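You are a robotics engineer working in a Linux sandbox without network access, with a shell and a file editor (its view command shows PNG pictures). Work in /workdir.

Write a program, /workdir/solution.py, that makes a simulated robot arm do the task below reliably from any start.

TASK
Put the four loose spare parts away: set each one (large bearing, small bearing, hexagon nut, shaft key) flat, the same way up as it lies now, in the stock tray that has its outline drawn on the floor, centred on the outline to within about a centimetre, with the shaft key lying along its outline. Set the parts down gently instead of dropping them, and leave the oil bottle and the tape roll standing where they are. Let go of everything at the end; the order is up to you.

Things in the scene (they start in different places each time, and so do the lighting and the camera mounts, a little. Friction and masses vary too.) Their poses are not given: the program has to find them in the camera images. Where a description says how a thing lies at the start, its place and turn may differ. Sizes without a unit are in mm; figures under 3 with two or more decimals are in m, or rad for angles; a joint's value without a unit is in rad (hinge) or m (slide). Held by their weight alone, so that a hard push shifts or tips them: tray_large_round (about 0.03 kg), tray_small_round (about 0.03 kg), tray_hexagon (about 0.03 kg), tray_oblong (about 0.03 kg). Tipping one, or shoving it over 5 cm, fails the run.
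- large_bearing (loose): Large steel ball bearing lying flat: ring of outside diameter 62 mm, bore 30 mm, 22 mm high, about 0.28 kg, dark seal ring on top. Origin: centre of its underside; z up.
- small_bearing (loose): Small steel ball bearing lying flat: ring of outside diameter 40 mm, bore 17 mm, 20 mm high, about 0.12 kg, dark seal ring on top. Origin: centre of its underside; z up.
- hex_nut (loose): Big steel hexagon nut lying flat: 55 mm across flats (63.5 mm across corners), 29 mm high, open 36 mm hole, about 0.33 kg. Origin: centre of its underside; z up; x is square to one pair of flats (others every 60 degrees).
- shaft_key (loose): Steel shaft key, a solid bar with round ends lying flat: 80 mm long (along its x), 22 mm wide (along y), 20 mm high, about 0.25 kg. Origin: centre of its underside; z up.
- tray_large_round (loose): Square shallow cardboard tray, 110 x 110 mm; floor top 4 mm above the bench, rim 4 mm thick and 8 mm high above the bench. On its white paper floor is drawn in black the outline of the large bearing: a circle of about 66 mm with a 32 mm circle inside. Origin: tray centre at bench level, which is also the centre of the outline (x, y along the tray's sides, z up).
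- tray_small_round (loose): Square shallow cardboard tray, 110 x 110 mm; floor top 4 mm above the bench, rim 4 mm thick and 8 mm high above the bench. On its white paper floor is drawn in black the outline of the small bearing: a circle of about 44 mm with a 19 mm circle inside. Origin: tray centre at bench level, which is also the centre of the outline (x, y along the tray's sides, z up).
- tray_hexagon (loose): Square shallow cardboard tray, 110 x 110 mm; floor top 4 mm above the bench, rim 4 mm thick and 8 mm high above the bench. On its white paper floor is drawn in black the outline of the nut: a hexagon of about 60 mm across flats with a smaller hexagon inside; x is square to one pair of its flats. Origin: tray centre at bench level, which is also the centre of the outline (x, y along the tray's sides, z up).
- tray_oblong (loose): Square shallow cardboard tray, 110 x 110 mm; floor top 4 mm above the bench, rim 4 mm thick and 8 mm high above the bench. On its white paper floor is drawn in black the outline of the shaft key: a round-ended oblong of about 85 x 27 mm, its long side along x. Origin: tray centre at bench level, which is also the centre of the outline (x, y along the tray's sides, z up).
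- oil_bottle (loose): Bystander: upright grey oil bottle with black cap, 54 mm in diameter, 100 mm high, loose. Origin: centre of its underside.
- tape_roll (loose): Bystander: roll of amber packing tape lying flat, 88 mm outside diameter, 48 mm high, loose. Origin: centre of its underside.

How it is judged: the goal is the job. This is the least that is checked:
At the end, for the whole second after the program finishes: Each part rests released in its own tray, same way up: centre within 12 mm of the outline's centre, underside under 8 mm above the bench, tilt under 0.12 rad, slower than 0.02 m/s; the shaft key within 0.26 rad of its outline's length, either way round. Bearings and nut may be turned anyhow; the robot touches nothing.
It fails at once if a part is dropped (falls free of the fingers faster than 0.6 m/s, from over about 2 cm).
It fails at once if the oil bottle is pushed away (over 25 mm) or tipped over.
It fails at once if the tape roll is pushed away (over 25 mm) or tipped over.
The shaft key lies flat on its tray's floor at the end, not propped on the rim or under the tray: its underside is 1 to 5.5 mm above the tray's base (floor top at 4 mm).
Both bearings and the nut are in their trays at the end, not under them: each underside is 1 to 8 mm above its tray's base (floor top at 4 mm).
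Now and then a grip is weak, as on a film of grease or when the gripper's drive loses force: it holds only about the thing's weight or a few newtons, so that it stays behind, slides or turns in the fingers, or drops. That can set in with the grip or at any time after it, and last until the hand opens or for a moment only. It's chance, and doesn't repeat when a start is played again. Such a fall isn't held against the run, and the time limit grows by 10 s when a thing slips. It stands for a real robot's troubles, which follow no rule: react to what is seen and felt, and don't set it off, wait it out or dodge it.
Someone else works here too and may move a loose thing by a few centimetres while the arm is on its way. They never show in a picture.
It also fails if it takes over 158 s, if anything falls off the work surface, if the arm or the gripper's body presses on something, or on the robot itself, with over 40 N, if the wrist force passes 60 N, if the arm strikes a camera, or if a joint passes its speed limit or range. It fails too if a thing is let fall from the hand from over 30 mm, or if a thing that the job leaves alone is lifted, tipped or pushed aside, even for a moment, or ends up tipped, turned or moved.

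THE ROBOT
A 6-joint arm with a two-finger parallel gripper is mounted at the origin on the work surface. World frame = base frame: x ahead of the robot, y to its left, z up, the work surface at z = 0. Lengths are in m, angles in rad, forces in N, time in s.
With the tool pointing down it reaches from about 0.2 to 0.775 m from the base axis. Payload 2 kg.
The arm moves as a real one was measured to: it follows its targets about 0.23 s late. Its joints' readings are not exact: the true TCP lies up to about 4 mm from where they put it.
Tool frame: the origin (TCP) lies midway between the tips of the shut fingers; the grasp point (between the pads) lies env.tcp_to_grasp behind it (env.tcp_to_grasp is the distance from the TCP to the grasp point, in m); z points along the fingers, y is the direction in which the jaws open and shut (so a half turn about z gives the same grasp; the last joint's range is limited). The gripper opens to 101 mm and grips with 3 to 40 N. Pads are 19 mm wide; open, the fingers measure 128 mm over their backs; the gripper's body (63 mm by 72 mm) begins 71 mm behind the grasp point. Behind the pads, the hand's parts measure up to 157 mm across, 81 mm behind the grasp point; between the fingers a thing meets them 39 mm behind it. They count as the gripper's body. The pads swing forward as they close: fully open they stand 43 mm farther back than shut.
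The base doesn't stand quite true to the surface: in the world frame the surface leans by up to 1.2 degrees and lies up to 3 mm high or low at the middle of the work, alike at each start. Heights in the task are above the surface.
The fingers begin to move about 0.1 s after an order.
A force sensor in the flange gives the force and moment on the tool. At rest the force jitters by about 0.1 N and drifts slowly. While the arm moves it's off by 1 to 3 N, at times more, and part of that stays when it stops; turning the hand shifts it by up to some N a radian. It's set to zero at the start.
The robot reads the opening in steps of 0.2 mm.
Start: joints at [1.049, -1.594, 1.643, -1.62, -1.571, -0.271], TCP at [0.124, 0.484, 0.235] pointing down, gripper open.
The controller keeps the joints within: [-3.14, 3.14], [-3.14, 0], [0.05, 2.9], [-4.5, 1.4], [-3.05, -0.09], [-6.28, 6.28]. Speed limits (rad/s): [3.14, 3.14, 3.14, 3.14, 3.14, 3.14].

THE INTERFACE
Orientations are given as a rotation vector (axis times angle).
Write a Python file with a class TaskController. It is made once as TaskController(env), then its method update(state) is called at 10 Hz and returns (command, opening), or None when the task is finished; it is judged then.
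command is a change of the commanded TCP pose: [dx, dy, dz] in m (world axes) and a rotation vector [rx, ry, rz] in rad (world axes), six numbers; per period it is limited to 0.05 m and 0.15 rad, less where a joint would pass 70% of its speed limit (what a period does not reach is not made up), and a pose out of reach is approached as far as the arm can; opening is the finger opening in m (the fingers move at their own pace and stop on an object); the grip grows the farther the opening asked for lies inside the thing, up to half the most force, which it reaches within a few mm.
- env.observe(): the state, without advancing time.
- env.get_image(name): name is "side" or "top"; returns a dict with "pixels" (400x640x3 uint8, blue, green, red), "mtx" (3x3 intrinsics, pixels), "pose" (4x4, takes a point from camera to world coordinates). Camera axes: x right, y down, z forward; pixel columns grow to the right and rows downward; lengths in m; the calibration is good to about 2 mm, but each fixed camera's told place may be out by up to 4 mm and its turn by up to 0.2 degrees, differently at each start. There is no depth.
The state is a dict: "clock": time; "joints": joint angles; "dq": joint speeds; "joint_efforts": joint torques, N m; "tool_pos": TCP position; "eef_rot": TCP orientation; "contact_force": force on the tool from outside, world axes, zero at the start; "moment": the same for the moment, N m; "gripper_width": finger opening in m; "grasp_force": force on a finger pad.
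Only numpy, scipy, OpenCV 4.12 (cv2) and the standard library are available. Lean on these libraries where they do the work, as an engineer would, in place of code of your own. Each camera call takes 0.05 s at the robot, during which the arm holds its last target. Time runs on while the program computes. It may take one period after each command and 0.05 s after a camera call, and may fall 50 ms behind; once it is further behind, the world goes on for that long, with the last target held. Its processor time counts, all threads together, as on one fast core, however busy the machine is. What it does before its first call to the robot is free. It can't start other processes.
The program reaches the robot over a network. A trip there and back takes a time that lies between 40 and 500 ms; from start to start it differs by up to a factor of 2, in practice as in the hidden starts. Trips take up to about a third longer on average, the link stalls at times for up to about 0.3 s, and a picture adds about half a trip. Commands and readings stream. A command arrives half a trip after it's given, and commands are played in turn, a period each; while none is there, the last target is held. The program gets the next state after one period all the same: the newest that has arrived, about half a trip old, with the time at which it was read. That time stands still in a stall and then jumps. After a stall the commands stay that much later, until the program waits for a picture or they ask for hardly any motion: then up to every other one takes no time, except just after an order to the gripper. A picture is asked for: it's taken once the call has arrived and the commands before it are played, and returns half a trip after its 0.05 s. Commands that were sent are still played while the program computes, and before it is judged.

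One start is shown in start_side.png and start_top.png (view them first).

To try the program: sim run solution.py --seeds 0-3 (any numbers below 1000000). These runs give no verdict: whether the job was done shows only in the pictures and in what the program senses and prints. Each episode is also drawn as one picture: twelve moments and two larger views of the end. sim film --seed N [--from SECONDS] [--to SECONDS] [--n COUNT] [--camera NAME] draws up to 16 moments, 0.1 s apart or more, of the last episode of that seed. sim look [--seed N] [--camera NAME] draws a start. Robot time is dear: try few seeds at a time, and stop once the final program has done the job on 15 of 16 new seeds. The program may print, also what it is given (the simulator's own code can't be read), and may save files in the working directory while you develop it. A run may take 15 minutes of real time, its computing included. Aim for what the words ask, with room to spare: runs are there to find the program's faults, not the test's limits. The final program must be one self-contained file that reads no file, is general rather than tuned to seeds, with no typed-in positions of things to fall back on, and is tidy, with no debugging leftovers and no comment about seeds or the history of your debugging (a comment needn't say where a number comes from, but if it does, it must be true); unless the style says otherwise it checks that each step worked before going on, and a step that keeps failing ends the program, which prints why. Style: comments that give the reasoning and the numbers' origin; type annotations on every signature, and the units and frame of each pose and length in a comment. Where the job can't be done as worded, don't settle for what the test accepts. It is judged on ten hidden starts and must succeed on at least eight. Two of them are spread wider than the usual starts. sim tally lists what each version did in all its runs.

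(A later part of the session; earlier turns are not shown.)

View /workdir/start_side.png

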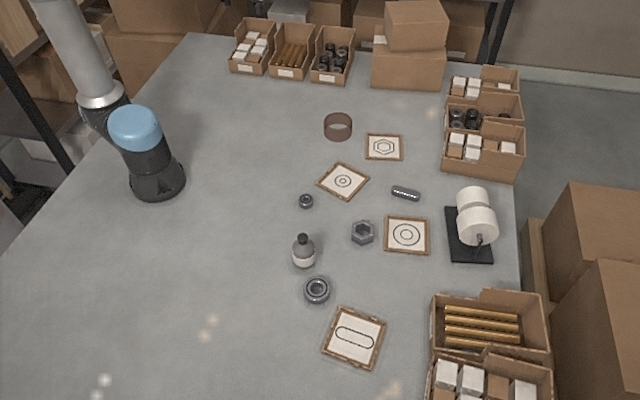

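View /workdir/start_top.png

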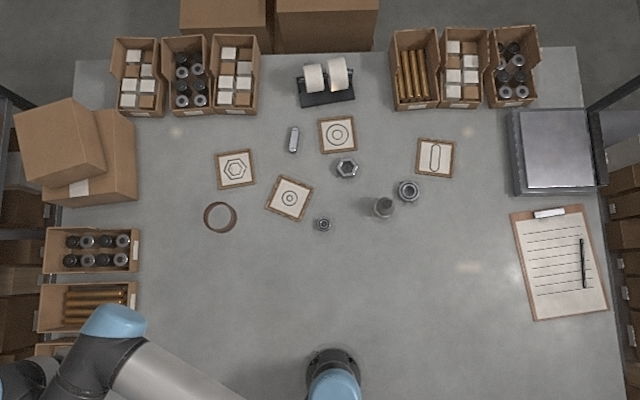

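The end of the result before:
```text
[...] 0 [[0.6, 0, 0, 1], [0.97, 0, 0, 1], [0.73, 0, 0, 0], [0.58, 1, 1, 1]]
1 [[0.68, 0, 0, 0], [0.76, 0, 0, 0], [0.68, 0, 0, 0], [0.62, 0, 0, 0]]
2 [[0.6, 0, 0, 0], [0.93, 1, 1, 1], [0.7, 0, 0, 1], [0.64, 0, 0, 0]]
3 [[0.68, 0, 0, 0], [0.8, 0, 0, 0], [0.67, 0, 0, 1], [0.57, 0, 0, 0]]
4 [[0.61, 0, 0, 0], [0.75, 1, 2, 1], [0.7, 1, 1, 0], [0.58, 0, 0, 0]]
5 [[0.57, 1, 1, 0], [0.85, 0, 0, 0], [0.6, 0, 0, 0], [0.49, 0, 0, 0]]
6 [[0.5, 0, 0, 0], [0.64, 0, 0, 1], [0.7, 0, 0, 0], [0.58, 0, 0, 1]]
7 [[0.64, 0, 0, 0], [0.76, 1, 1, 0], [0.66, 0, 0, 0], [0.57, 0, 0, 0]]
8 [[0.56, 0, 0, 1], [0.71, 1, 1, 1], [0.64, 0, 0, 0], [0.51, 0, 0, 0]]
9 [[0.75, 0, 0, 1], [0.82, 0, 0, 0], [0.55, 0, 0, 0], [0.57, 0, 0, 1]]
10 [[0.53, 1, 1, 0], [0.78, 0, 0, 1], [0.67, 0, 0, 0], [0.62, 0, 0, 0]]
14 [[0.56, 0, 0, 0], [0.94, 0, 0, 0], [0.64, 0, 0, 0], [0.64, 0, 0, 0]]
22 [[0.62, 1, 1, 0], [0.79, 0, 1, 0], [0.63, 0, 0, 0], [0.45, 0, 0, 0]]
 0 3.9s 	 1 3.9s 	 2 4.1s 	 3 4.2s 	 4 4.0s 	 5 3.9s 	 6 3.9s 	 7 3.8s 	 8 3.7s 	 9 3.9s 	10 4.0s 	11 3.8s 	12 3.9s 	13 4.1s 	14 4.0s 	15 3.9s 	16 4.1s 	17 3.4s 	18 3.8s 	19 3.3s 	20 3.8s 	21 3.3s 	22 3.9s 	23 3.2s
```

```bash
cd /workdir; md5sum solution.py; for r in 100-103 104-107; do sim run solution.py --seeds $r | tee -a final.log | sed 's/peaks (forces.*limit): //' | grep -v printed; done
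```

```text
8bbe31621fe1bd89cf40f8899204e712  solution.py
seed 100: ran (84.98 s, 4.17 s of it while the program computed)
  {'wrist_N': 14.23, 'joint_speed': 0.36}
     82.5 s  hexagon nut: 0.8 mm off its outline
     82.5 s  shaft key: 4.0 mm and 0.00 rad off its outline
     82.5 s  large bearing: 4.2 mm off its outline
     82.5 s  small bearing: 1.7 mm off its outline
     82.5 s  all four parts are in their trays
seed 101: ran (81.31 s, 4.43 s of it while the program computed)
  {'wrist_N': 15.39, 'joint_speed': 0.41}
     78.8 s  hexagon nut: 3.4 mm off its outline
     78.8 s  shaft key: 4.4 mm and 0.04 rad off its outline
     78.8 s  large bearing: 0.8 mm off its outline
     78.8 s  small bearing: 5.1 mm off its outline
     78.8 s  all four parts are in their trays
seed 102: ran (82.13 s, 3.89 s of it while the program computed)
  {'wrist_N': 14.55, 'joint_speed': 0.4}; upsets: ['large_bearing was moved 26 mm at 6.8 s']
     79.6 s  hexagon nut: 2.4 mm off its outline
     79.6 s  shaft key: 2.1 mm and 0.02 rad off its outline
     79.6 s  large bearing: 1.2 mm off its outline
     79.6 s  small bearing: 4.2 mm off its outline
     79.6 s  all four parts are in their trays
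seed 103: ran (105.38 s, 4.97 s of it while the program computed)
  {'wrist_N': 16.71, 'joint_speed': 0.42}; upsets: ['large_bearing was moved 18 mm at 18.4 s']
     82.9 s  hexagon nut: 3.2 mm off its outline
     82.9 s  shaft key: 6.5 mm and 0.01 rad off its outline
     82.9 s  large bearing: 2.8 mm off its outline
     82.9 s  small bearing: 2.2 mm off its outline
    103.0 s  hexagon nut: 3.4 mm off its outline
    103.0 s  shaft key: 3.7 mm and 0.00 rad off its outline
    103.0 s  large bearing: 2.8 mm off its outline
    103.0 s  small bearing: 1.5 mm off its outline
    103.0 s  all four parts are in their trays
seed 100 drawn, picture: /workdir/pics/film_74_100.png
seed 101 drawn, picture: /workdir/pics/film_74_101.png
seed 102 drawn, picture: /workdir/pics/film_74_102.png
seed 103 drawn, picture: /workdir/pics/film_74_103.png
4 run
seed 104: ran (87.73 s, 4.62 s of it while the program computed)
  {'wrist_N': 14.97, 'joint_speed': 0.43}
     85.3 s  hexagon nut: 3.1 mm off its outline
     85.3 s  shaft key: 2.8 mm and 0.02 rad off its outline
     85.3 s  large bearing: 2.6 mm off its outline
     85.3 s  small bearing: 3.3 mm off its outline
     85.3 s  all four parts are in their trays
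seed 105: ran (94.02 s, 4.55 s of it while the program computed)
  {'wrist_N': 13.68, 'joint_speed': 0.42}; upsets: ['large_bearing was moved 29 mm at 15.7 s']
     91.3 s  hexagon nut: 5.1 mm off its outline
     91.3 s  shaft key: 1.4 mm and 0.00 rad off its outline
     91.3 s  large bearing: 0.5 mm off its outline
     91.3 s  small bearing: 1.0 mm off its outline
     91.3 s  all four parts are in their trays
seed 106: ran (100.32 s, 4.59 s of it while the program computed)
  {'wrist_N': 16.35, 'joint_speed': 0.33}
     97.9 s  hexagon nut: 3.3 mm off its outline
     97.9 s  shaft key: 3.6 mm and 0.02 rad off its outline
     97.9 s  large bearing: 2.1 mm off its outline
     97.9 s  small bearing: 1.2 mm off its outline
     97.9 s  all four parts are in their trays
seed 107: ran (99.87 s, 4.9 s of it while the program computed)
  {'wrist_N': 16.25, 'joint_speed': 0.4}
     97.1 s  hexagon nut: 4.4 mm off its outline
     97.1 s  shaft key: 2.5 mm and 0.00 rad off its outline
     97.1 s  large bearing: 2.3 mm off its outline
     97.1 s  small bearing: 1.2 mm off its outline
     97.1 s  all four parts are in their trays
seed 104 drawn, picture: /workdir/pics/film_78_104.png
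seed 105 drawn, picture: /workdir/pics/film_78_105.png
seed 106 drawn, picture: /workdir/pics/film_78_106.png
seed 107 drawn, picture: /workdir/pics/film_78_107.png
4 run
```

```bash
cd /workdir; for r in 108-111 112-115; do sim run solution.py --seeds $r | tee -a final.log | sed 's/peaks (forces.*limit): //' | grep -v -E "printed|drawn"; done
```

View /workdir/pics/film_74_103.png

```text
seed 108: ran (95.54 s, 4.5 s of it while the program computed)
  {'wrist_N': 13.71, 'joint_speed': 0.39}; upsets: ['large_bearing was moved 27 mm at 6.4 s']
     92.9 s  hexagon nut: 0.8 mm off its outline
     92.9 s  shaft key: 2.3 mm and 0.04 rad off its outline
     92.9 s  large bearing: 1.1 mm off its outline
     92.9 s  small bearing: 4.0 mm off its outline
     92.9 s  all four parts are in their trays
seed 109: ran (93.78 s, 4.48 s of it while the program computed)
  {'wrist_N': 16.64, 'joint_speed': 0.36}
     91.1 s  hexagon nut: 2.3 mm off its outline
     91.1 s  shaft key: 4.1 mm and 0.02 rad off its outline
     91.1 s  large bearing: 3.0 mm off its outline
     91.1 s  small bearing: 2.0 mm off its outline
     91.1 s  all four parts are in their trays
seed 110: ran (82.38 s, 4.46 s of it while the program computed)
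  {'wrist_N': 14.06, 'joint_speed': 0.37}
     79.9 s  hexagon nut: 4.3 mm off its outline
     79.9 s  shaft key: 3.4 mm and 0.01 rad off its outline
     79.9 s  large bearing: 1.3 mm off its outline
     79.9 s  small bearing: 3.3 mm off its outline
     79.9 s  all four parts are in their trays
seed 111: ran (89.38 s, 4.93 s of it while the program computed)
  {'wrist_N': 16.51, 'joint_speed': 0.36}
     86.9 s  hexagon nut: 2.6 mm off its outline
     86.9 s  shaft key: 4.0 mm and 0.01 rad off its outline
     86.9 s  large bearing: 3.0 mm off its outline
     86.9 s  small bearing: 1.2 mm off its outline
     86.9 s  all four parts are in their trays
4 run
seed 112: ran (85.47 s, 4.51 s of it while the program computed)
  {'wrist_N': 14.68, 'joint_speed': 0.39}
     83.1 s  hexagon nut: 2.1 mm off its outline
     83.1 s  shaft key: 3.8 mm and 0.06 rad off its outline
     83.1 s  large bearing: 1.6 mm off its outline
     83.1 s  small bearing: 1.6 mm off its outline
     83.1 s  all four parts are in their trays
seed 113: ran (106.37 s, 4.78 s of it while the program computed)
  {'wrist_N': 16.77, 'joint_speed': 0.34}
     54.6 s  shaft key: it slipped out of the fingers
    103.7 s  hexagon nut: 1.7 mm off its outline
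    103.7 s  shaft key: 2.9 mm and 0.02 rad off its outline
    103.7 s  large bearing: 2.0 mm off its outline
    103.7 s  small bearing: 3.0 mm off its outline
    103.7 s  all four parts are in their trays
seed 114: ran (95.16 s, 4.48 s of it while the program computed)
  {'wrist_N': 14.15, 'joint_speed': 0.3}
     92.6 s  hexagon nut: 1.9 mm off its outline
     92.6 s  shaft key: 1.1 mm and 0.02 rad off its outline
     92.6 s  large bearing: 1.7 mm off its outline
     92.6 s  small bearing: 0.8 mm off its outline
     92.6 s  all four parts are in their trays
seed 115: ran (106.98 s, 4.2 s of it while the program computed)
  {'wrist_N': 17.39, 'joint_speed': 0.38}
     73.7 s  small bearing: it slipped out of the fingers
    104.3 s  hexagon nut: 1.6 mm off its outline
    104.3 s  shaft key: 3.9 mm and 0.02 rad off its outline
    104.3 s  large bearing: 2.3 mm off its outline
    104.3 s  small bearing: 3.2 mm off its outline
    104.3 s  all four parts are in their trays
4 run
```

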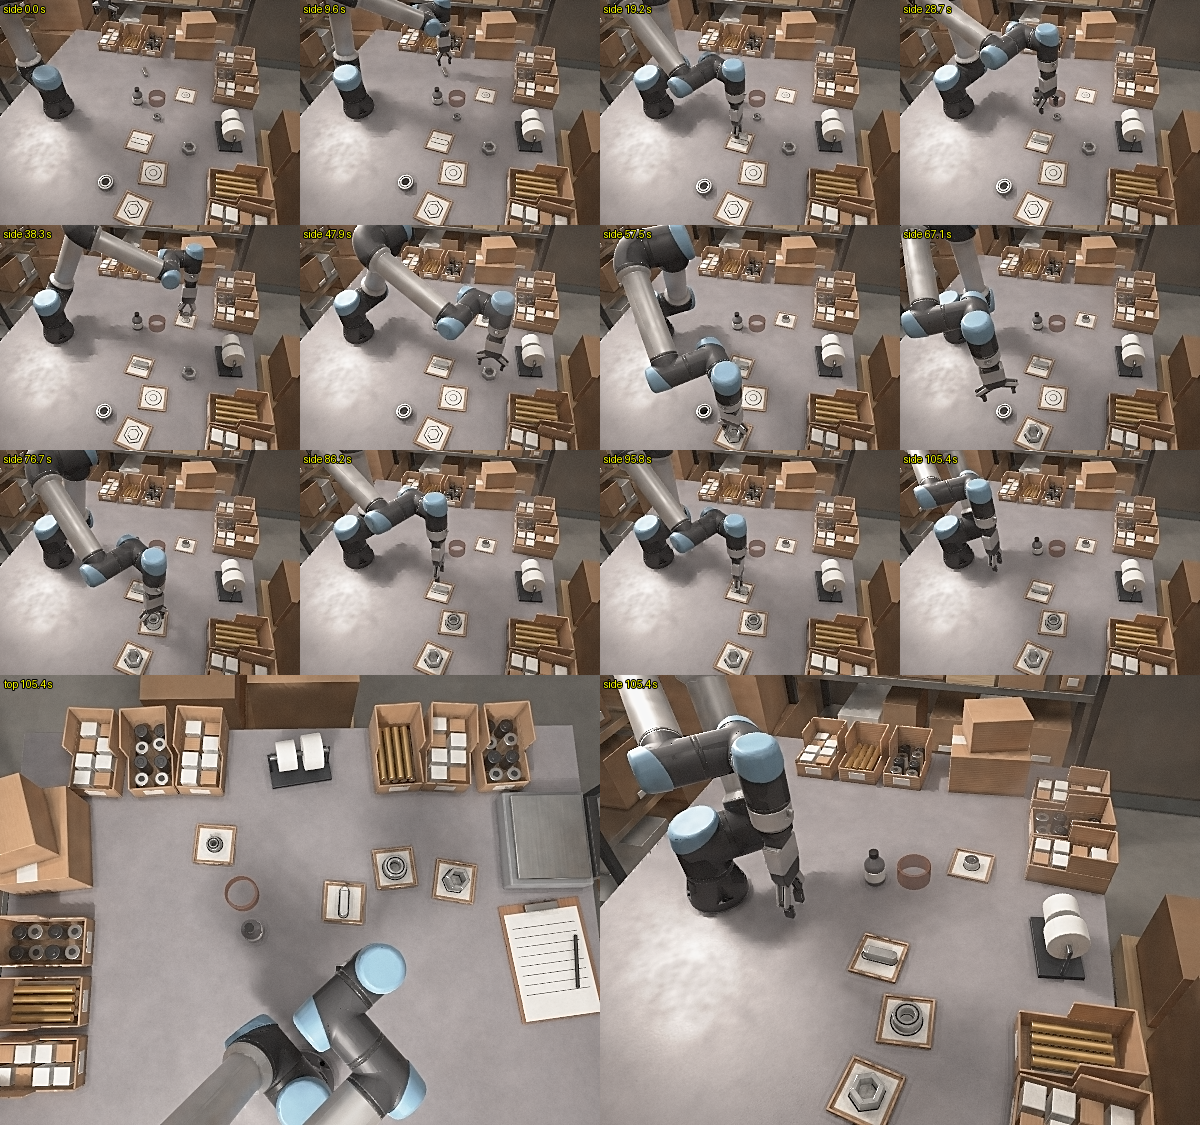

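```bash
cd /workdir; python3 - <<'E'
import cv2,re,numpy as np
F=re.findall(r'picture: (\S+)',open('final.log').read());T=[]
for f in F:
    o=cv2.resize(cv2.imread(f)[765:945,130:490],None,fx=1.85,fy=1.85,interpolation=cv2.INTER_CUBIC);cv2.putText(o,f[-7:-4],(5,325),0,.7,(0,255,255),2);T.append(o)
T+=[T[0]*0]*2
cv2.imwrite('m.png',np.vstack([np.hstack(T[i:i+3]) for i in range(0,18,3)]))
E
a=$(sim film --seed 113 --from 53.4 --to 56.2 --n 8 --camera side | grep -o '/workdir.*png'); b=$(sim film --seed 115 --from 72.5 --to 75.3 --n 8 --camera side | grep -o '/workdir.*png'); python3 -c "
import cv2,numpy as np;cv2.imwrite('m0.png',cv2.resize(np.vstack([cv2.imread('$a'),cv2.imread('$b')]),None,fx=1.6,fy=1.6,interpolation=cv2.INTER_CUBIC))"; md5sum solution.py; sim tally | tail -8; sed -n 1,40p solution.py; grep -n -i -E "seed|debug|open\(|pickle" solution.py
```

View /workdir/m.png

View /workdir/m0.png

```text
8bbe31621fe1bd89cf40f8899204e712  solution.py
version 6, dev/t2.py: 2 runs, on seeds 12-13; peak wrist force 32 N, highest fall 0 mm, largest shift of a thing to be left alone 0 mm
version 7, dev/t1.py: 1 runs, on seeds 2; peak wrist force 17 N, highest fall 0 mm, largest shift of a thing to be left alone 0 mm
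version 8, dev/logged.py: 2 runs, on seeds 1-2; peak wrist force 18 N, highest fall 0 mm, largest shift of a thing to be left alone 0 mm
version 9, dev/logged.py: 4 runs, on seeds 1-4; peak wrist force 27 N, highest fall 0 mm, largest shift of a thing to be left alone 0 mm
version 10, dev/logged.py: 7 runs, on seeds 5-10,14; peak wrist force 21 N, highest fall 11 mm, largest shift of a thing to be left alone 0 mm
version 11, dev/logged.py: 3 runs, on seeds 0,14,22; peak wrist force 68 N, highest fall 0 mm, largest shift of a thing to be left alone 0 mm
version 12, dev/logged.py: 2 runs, on seeds 14,22; peak wrist force 16 N, highest fall 0 mm, largest shift of a thing to be left alone 0 mm
version 13, solution.py as it stands: 16 runs, on seeds 100-115; peak wrist force 17 N, highest fall 0 mm, largest shift of a thing to be left alone 0 mm
"""Puts four steel spare parts into the stock trays that bear their outlines.

Two fixed cameras find every thing by matching its known edges. Each part is gripped from above
with the jaws turned clear of its neighbours, carried low, and lowered until the wrist feels the
tray. The scene is looked at again just before each grip and each set-down, and after each release.

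Unless a comment says otherwise: lengths are in m, angles in rad, and "world" is the robot's base
frame. A thing's pose is (x, y, yaw). A hand pose is (x, y, z, yaw) of the TCP with the tool
pointing down; the hand's frame has the jaws moving along its y, and its z pointing up.
"""

from __future__ import annotations

from dataclasses import dataclass, replace
from itertools import product
from typing import Any, Collection, Generator, Iterable, NamedTuple, Sequence

import cv2
import numpy as np
from scipy import fft
from scipy.ndimage import maximum_filter
from scipy.optimize import least_squares
from scipy.spatial.transform import Rotation

Array = np.ndarray
Steps = Generator[Array, None, None]  # yields a period's change of TCP pose (m, rad, world axes)
MM = 0.001  # m
PERIOD = 0.1  # s


class Setback(Exception):
    """A step did not work; the message says how that showed."""


# ----------------------------------------------------------------------------------------------
# Plane geometry
# ----------------------------------------------------------------------------------------------


def turn(xy: Array, yaw: float | Array) -> Array:
```

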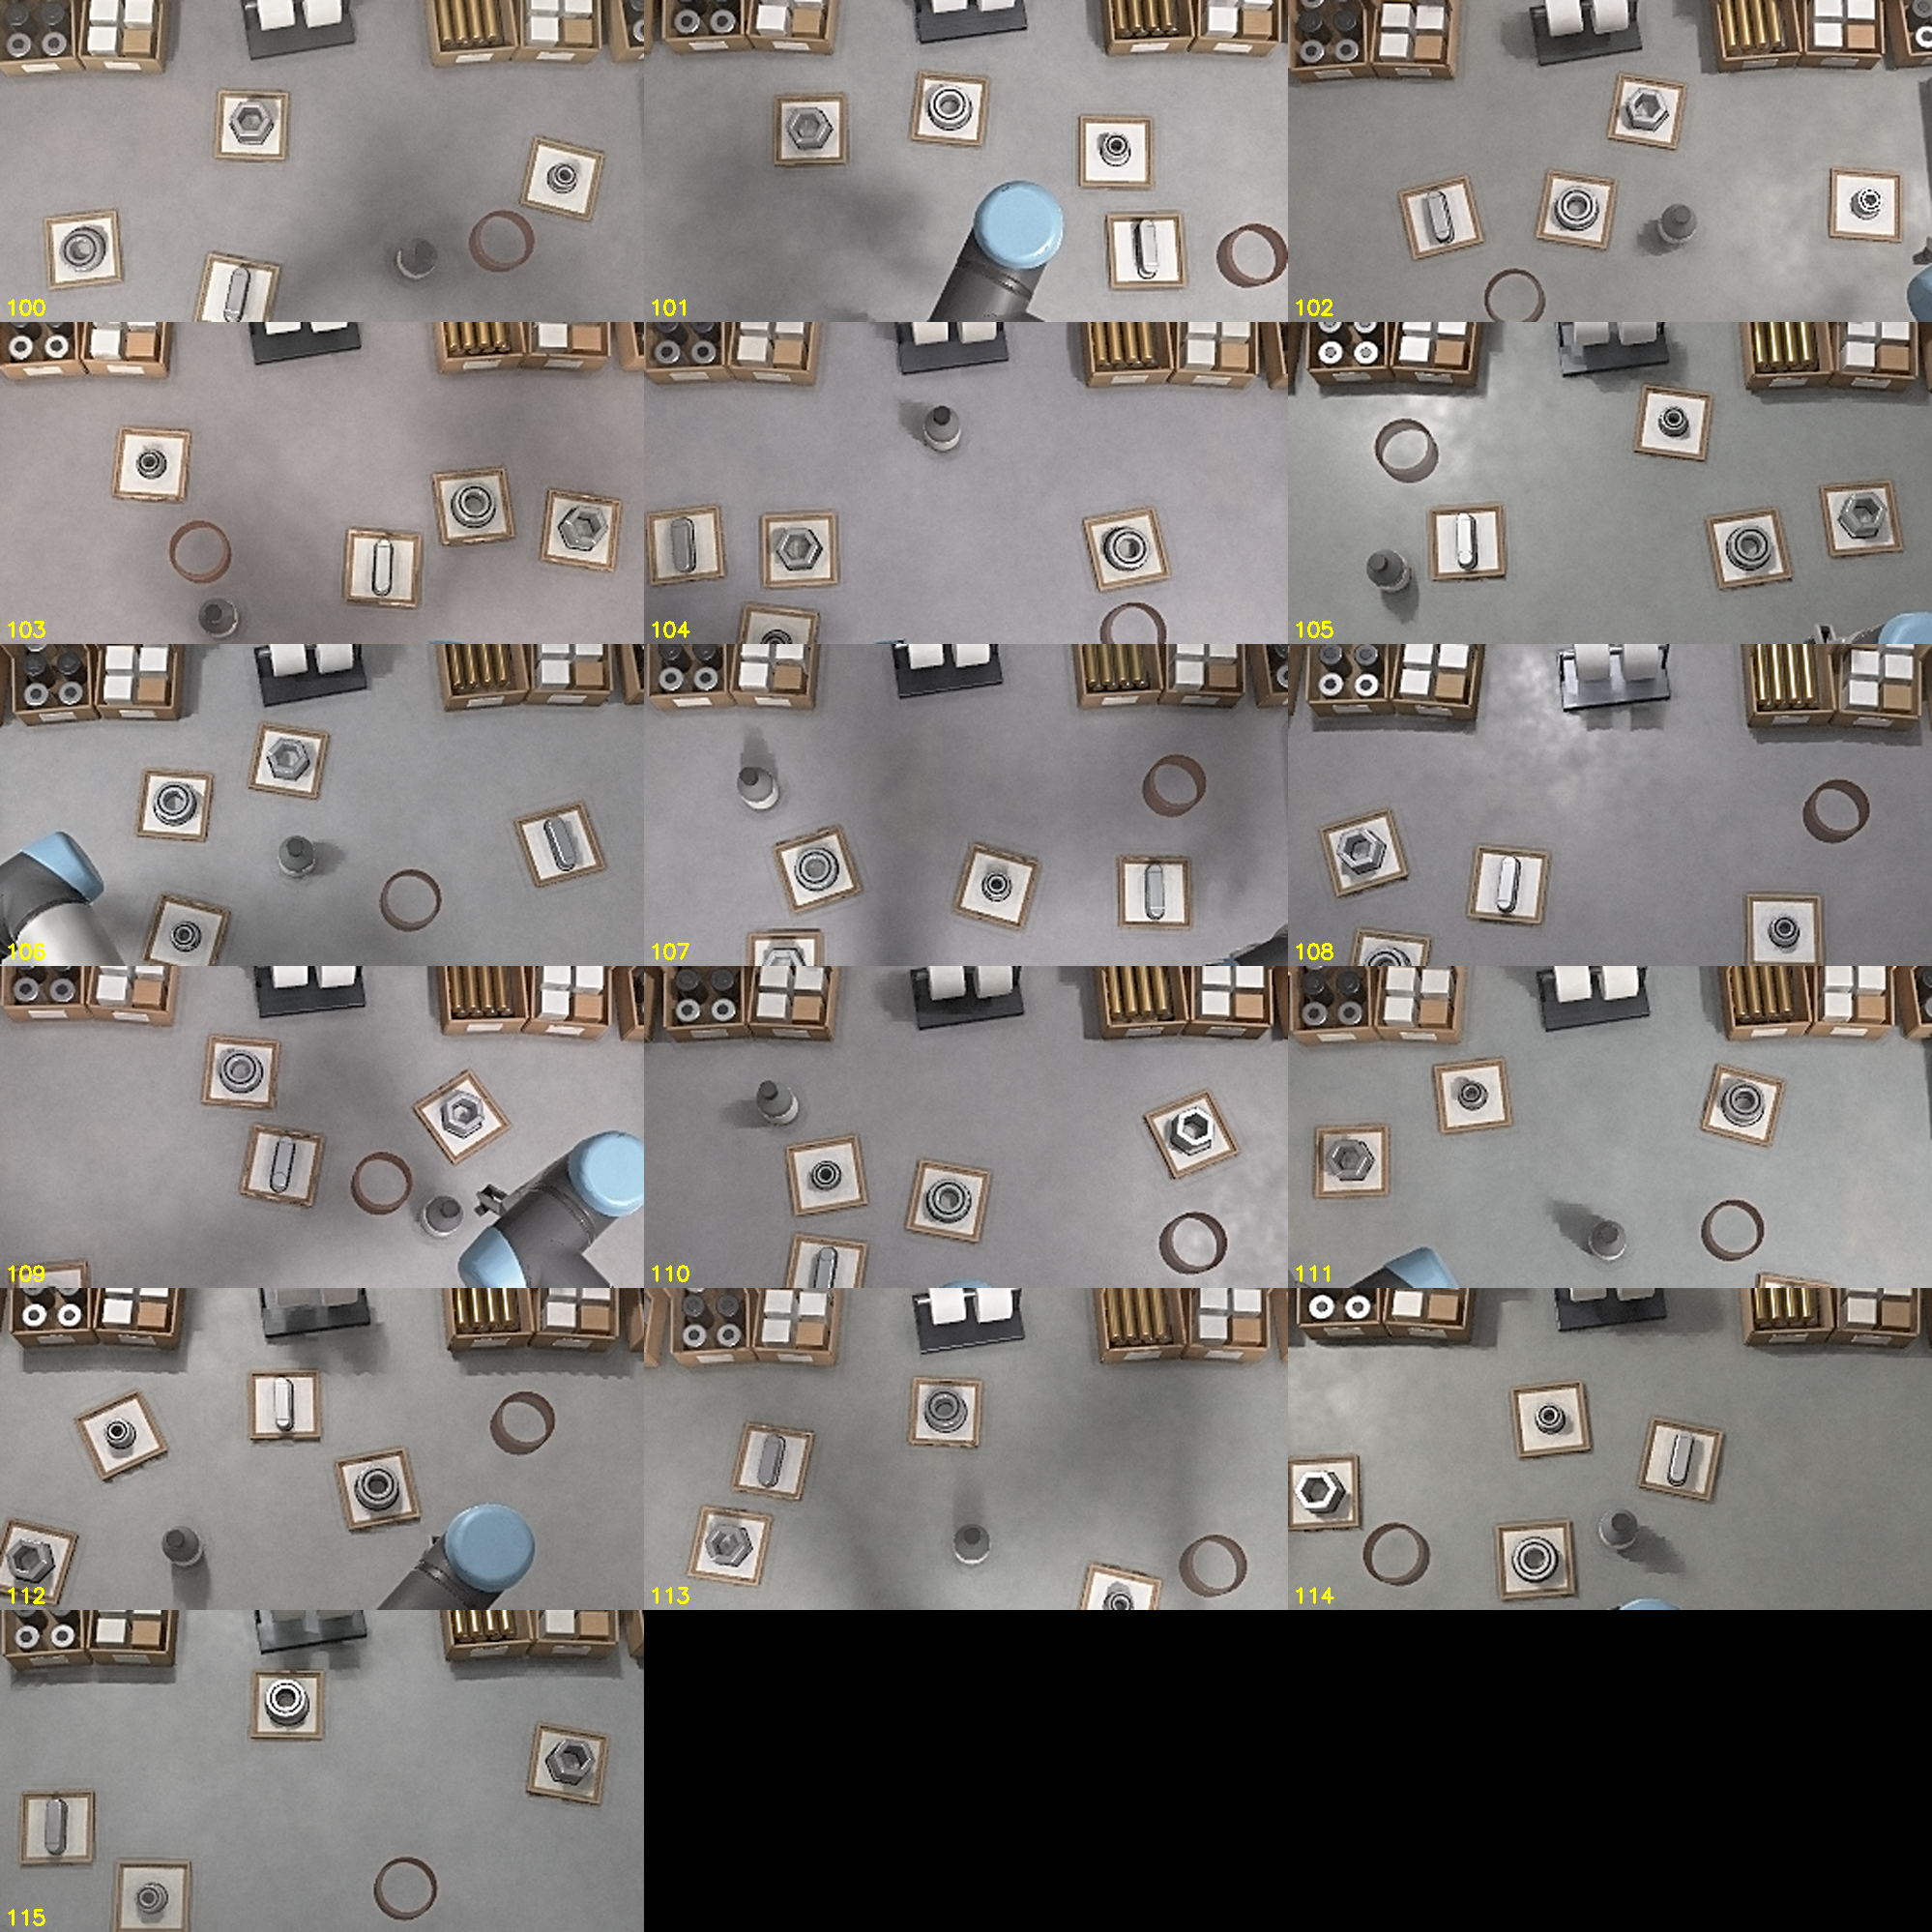

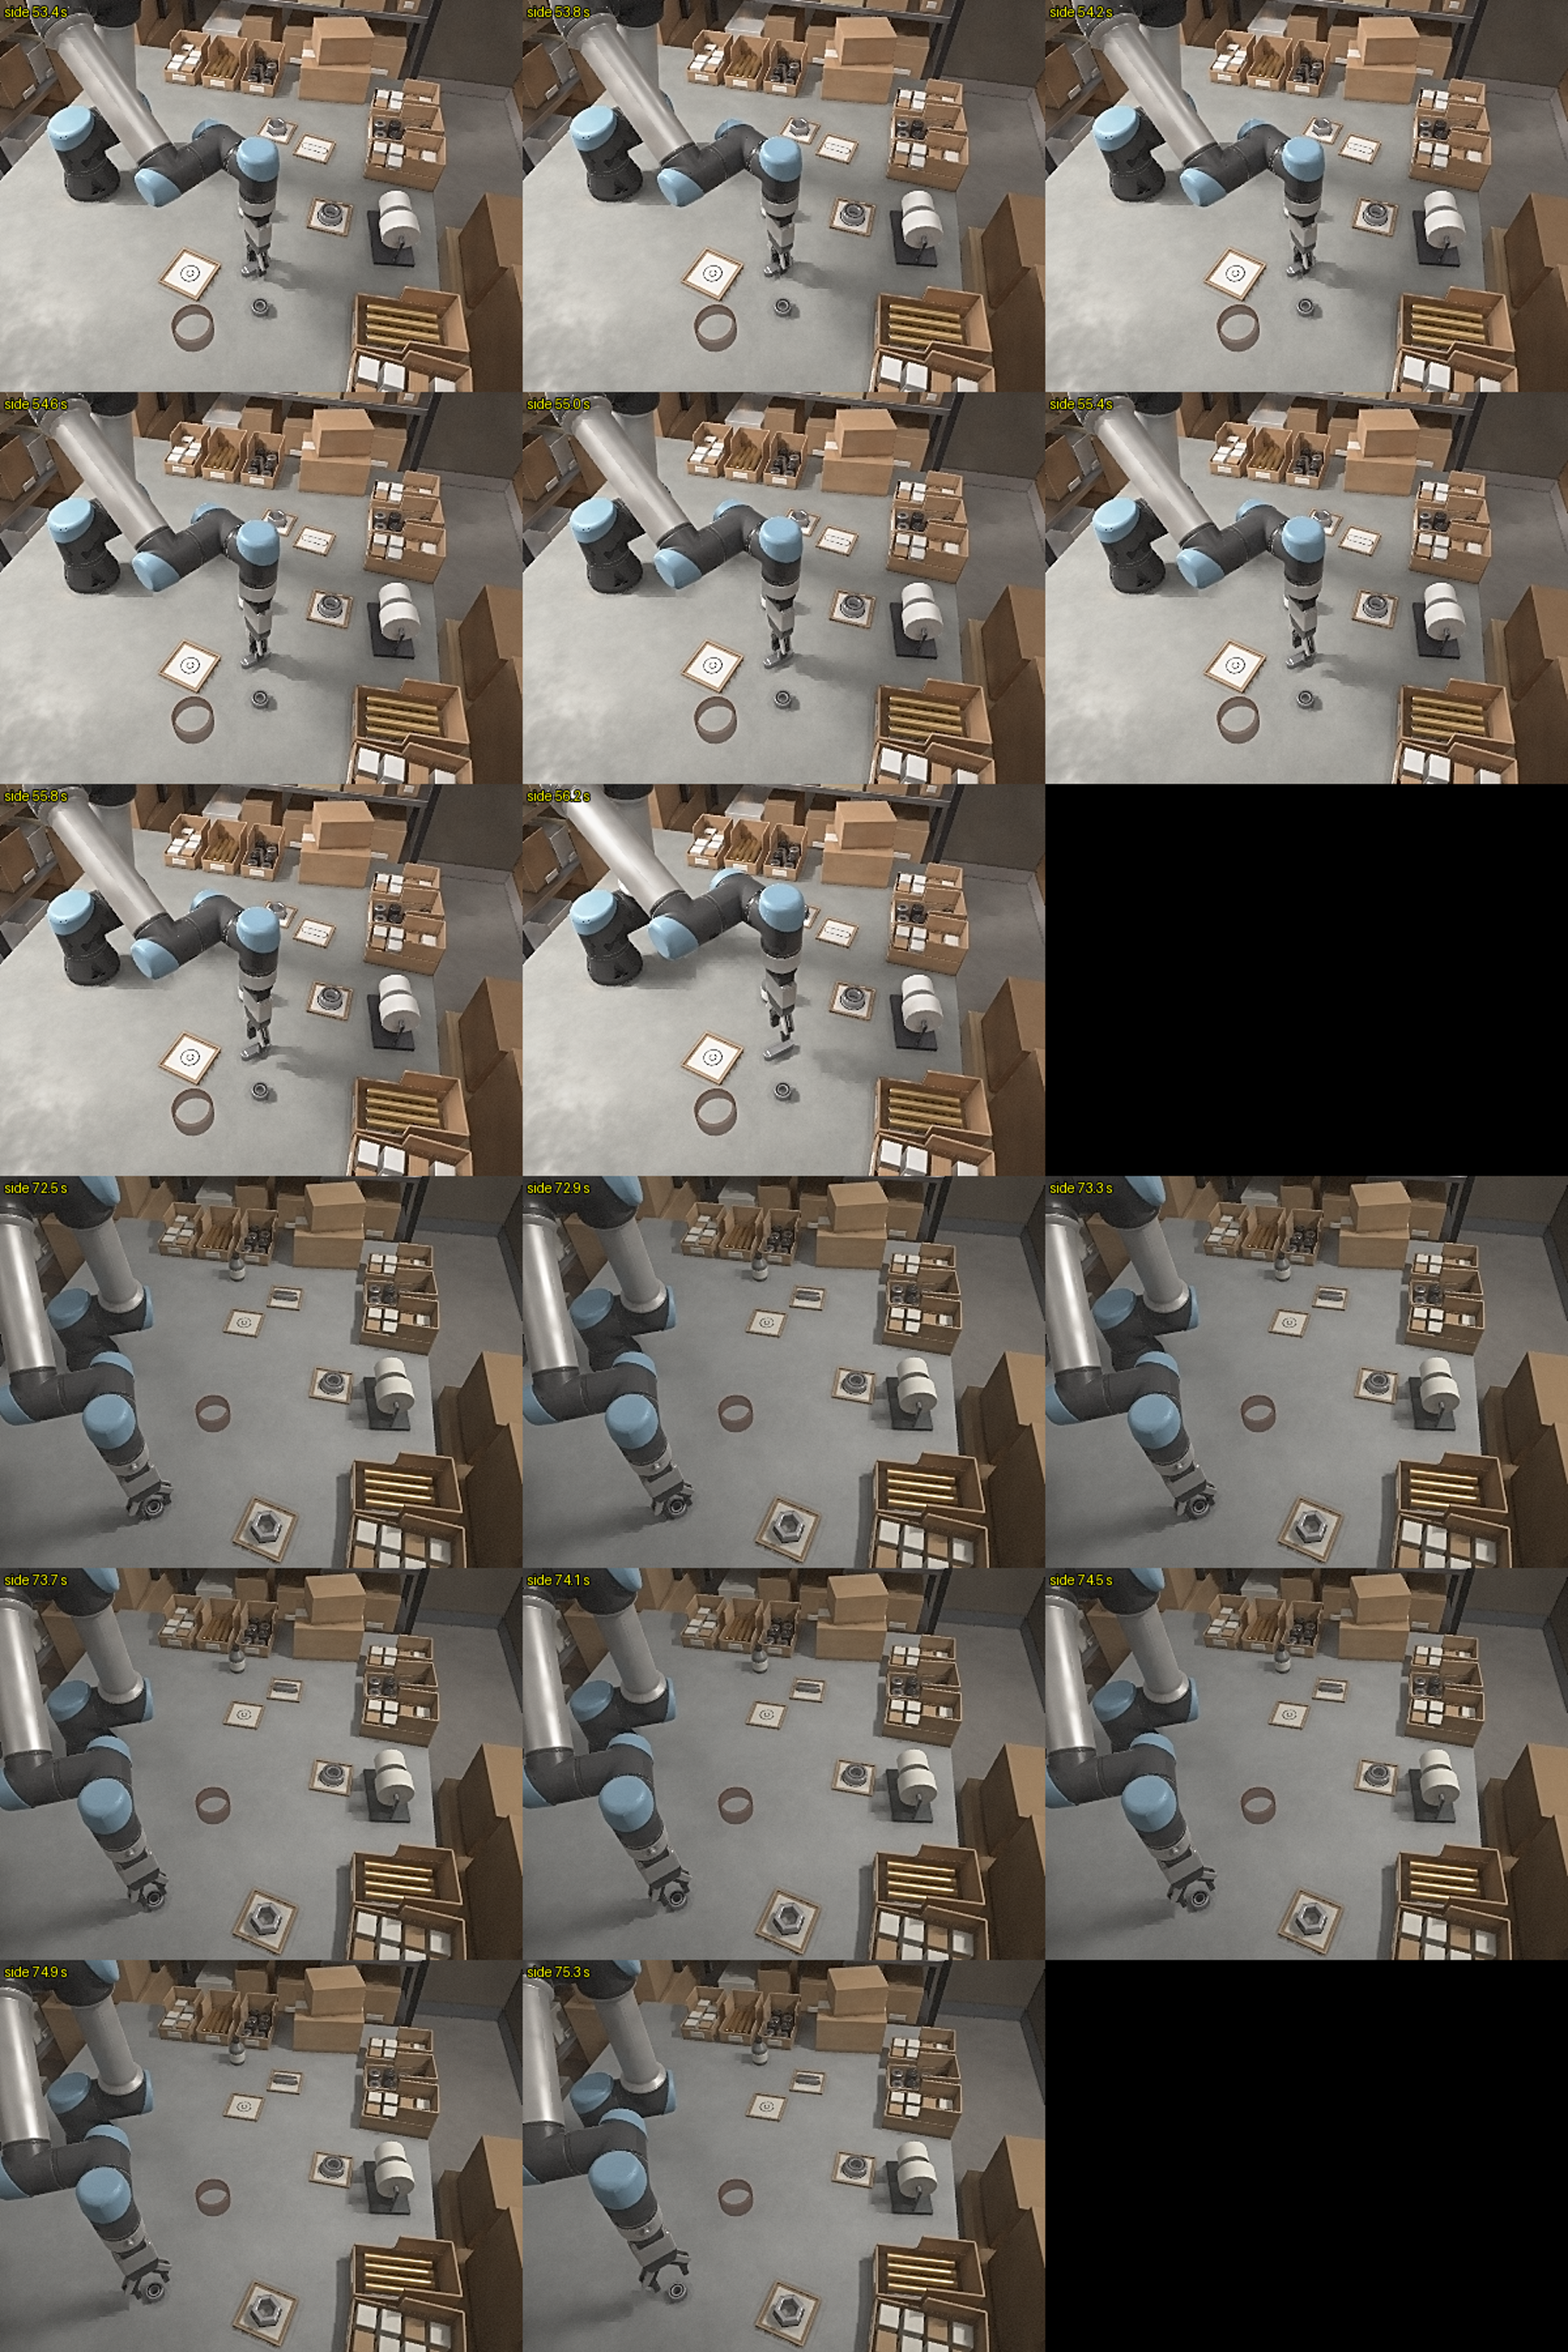

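```bash
cd /workdir; python3 - <<'E'
import cv2,re,numpy as np
F=[f for f in re.findall(r'picture: (\S+)',open('final.log').read()) if f[-7:-4] in '104 107 108 109 111 113'.split()]
T=[cv2.resize(cv2.imread(f)[800:1000,120:490],None,fx=1.7,fy=1.7,interpolation=cv2.INTER_CUBIC) for f in F]
cv2.imwrite('m.png',np.vstack([np.hstack(T[:3]),np.hstack(T[3:])]))
E
md5sum solution.py
```

View /workdir/m.png

```text
8bbe31621fe1bd89cf40f8899204e712  solution.py
```

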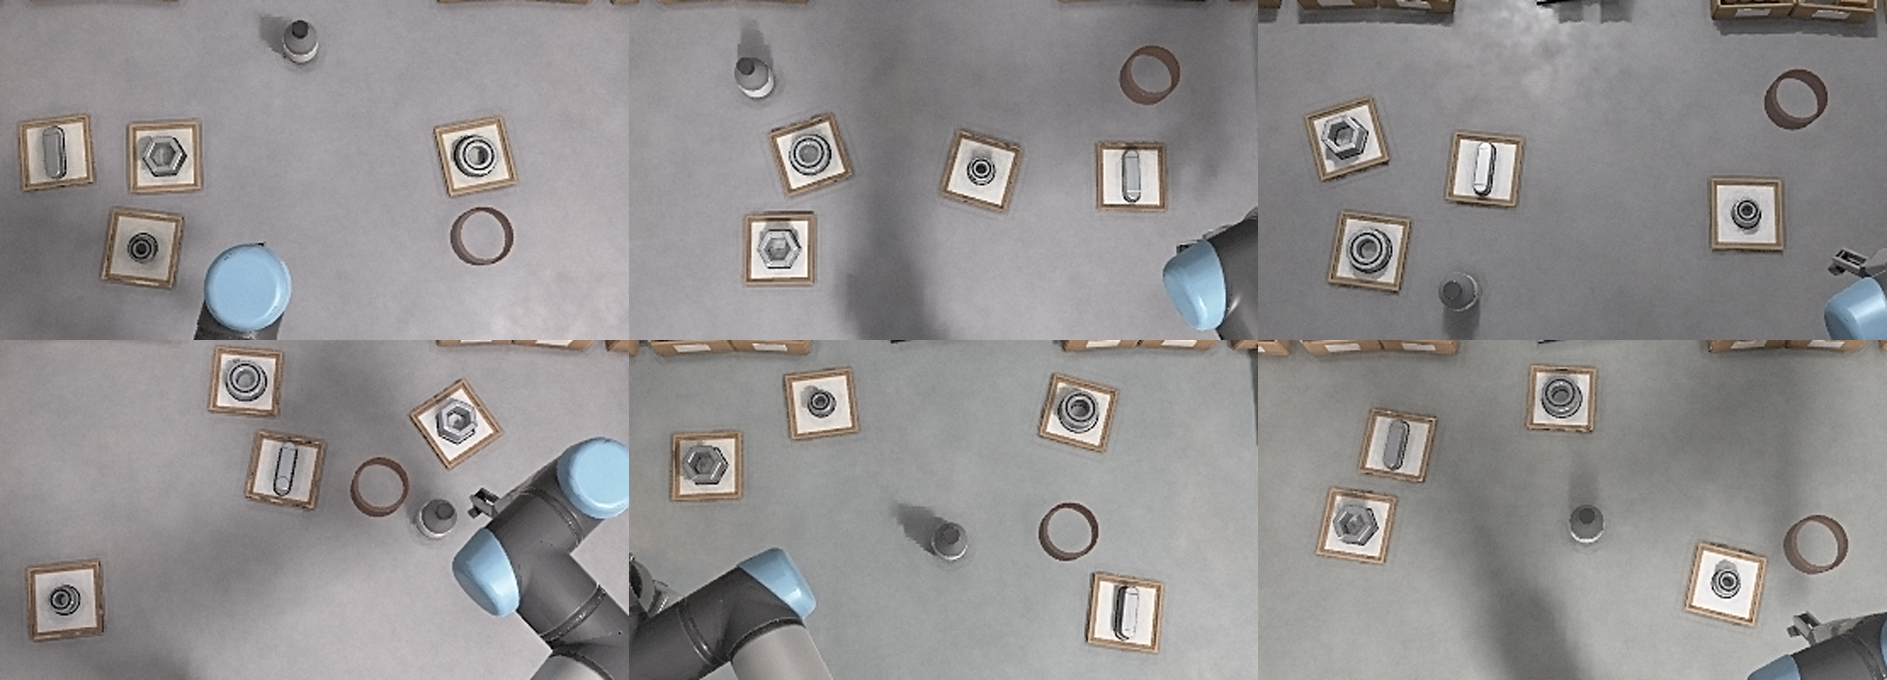

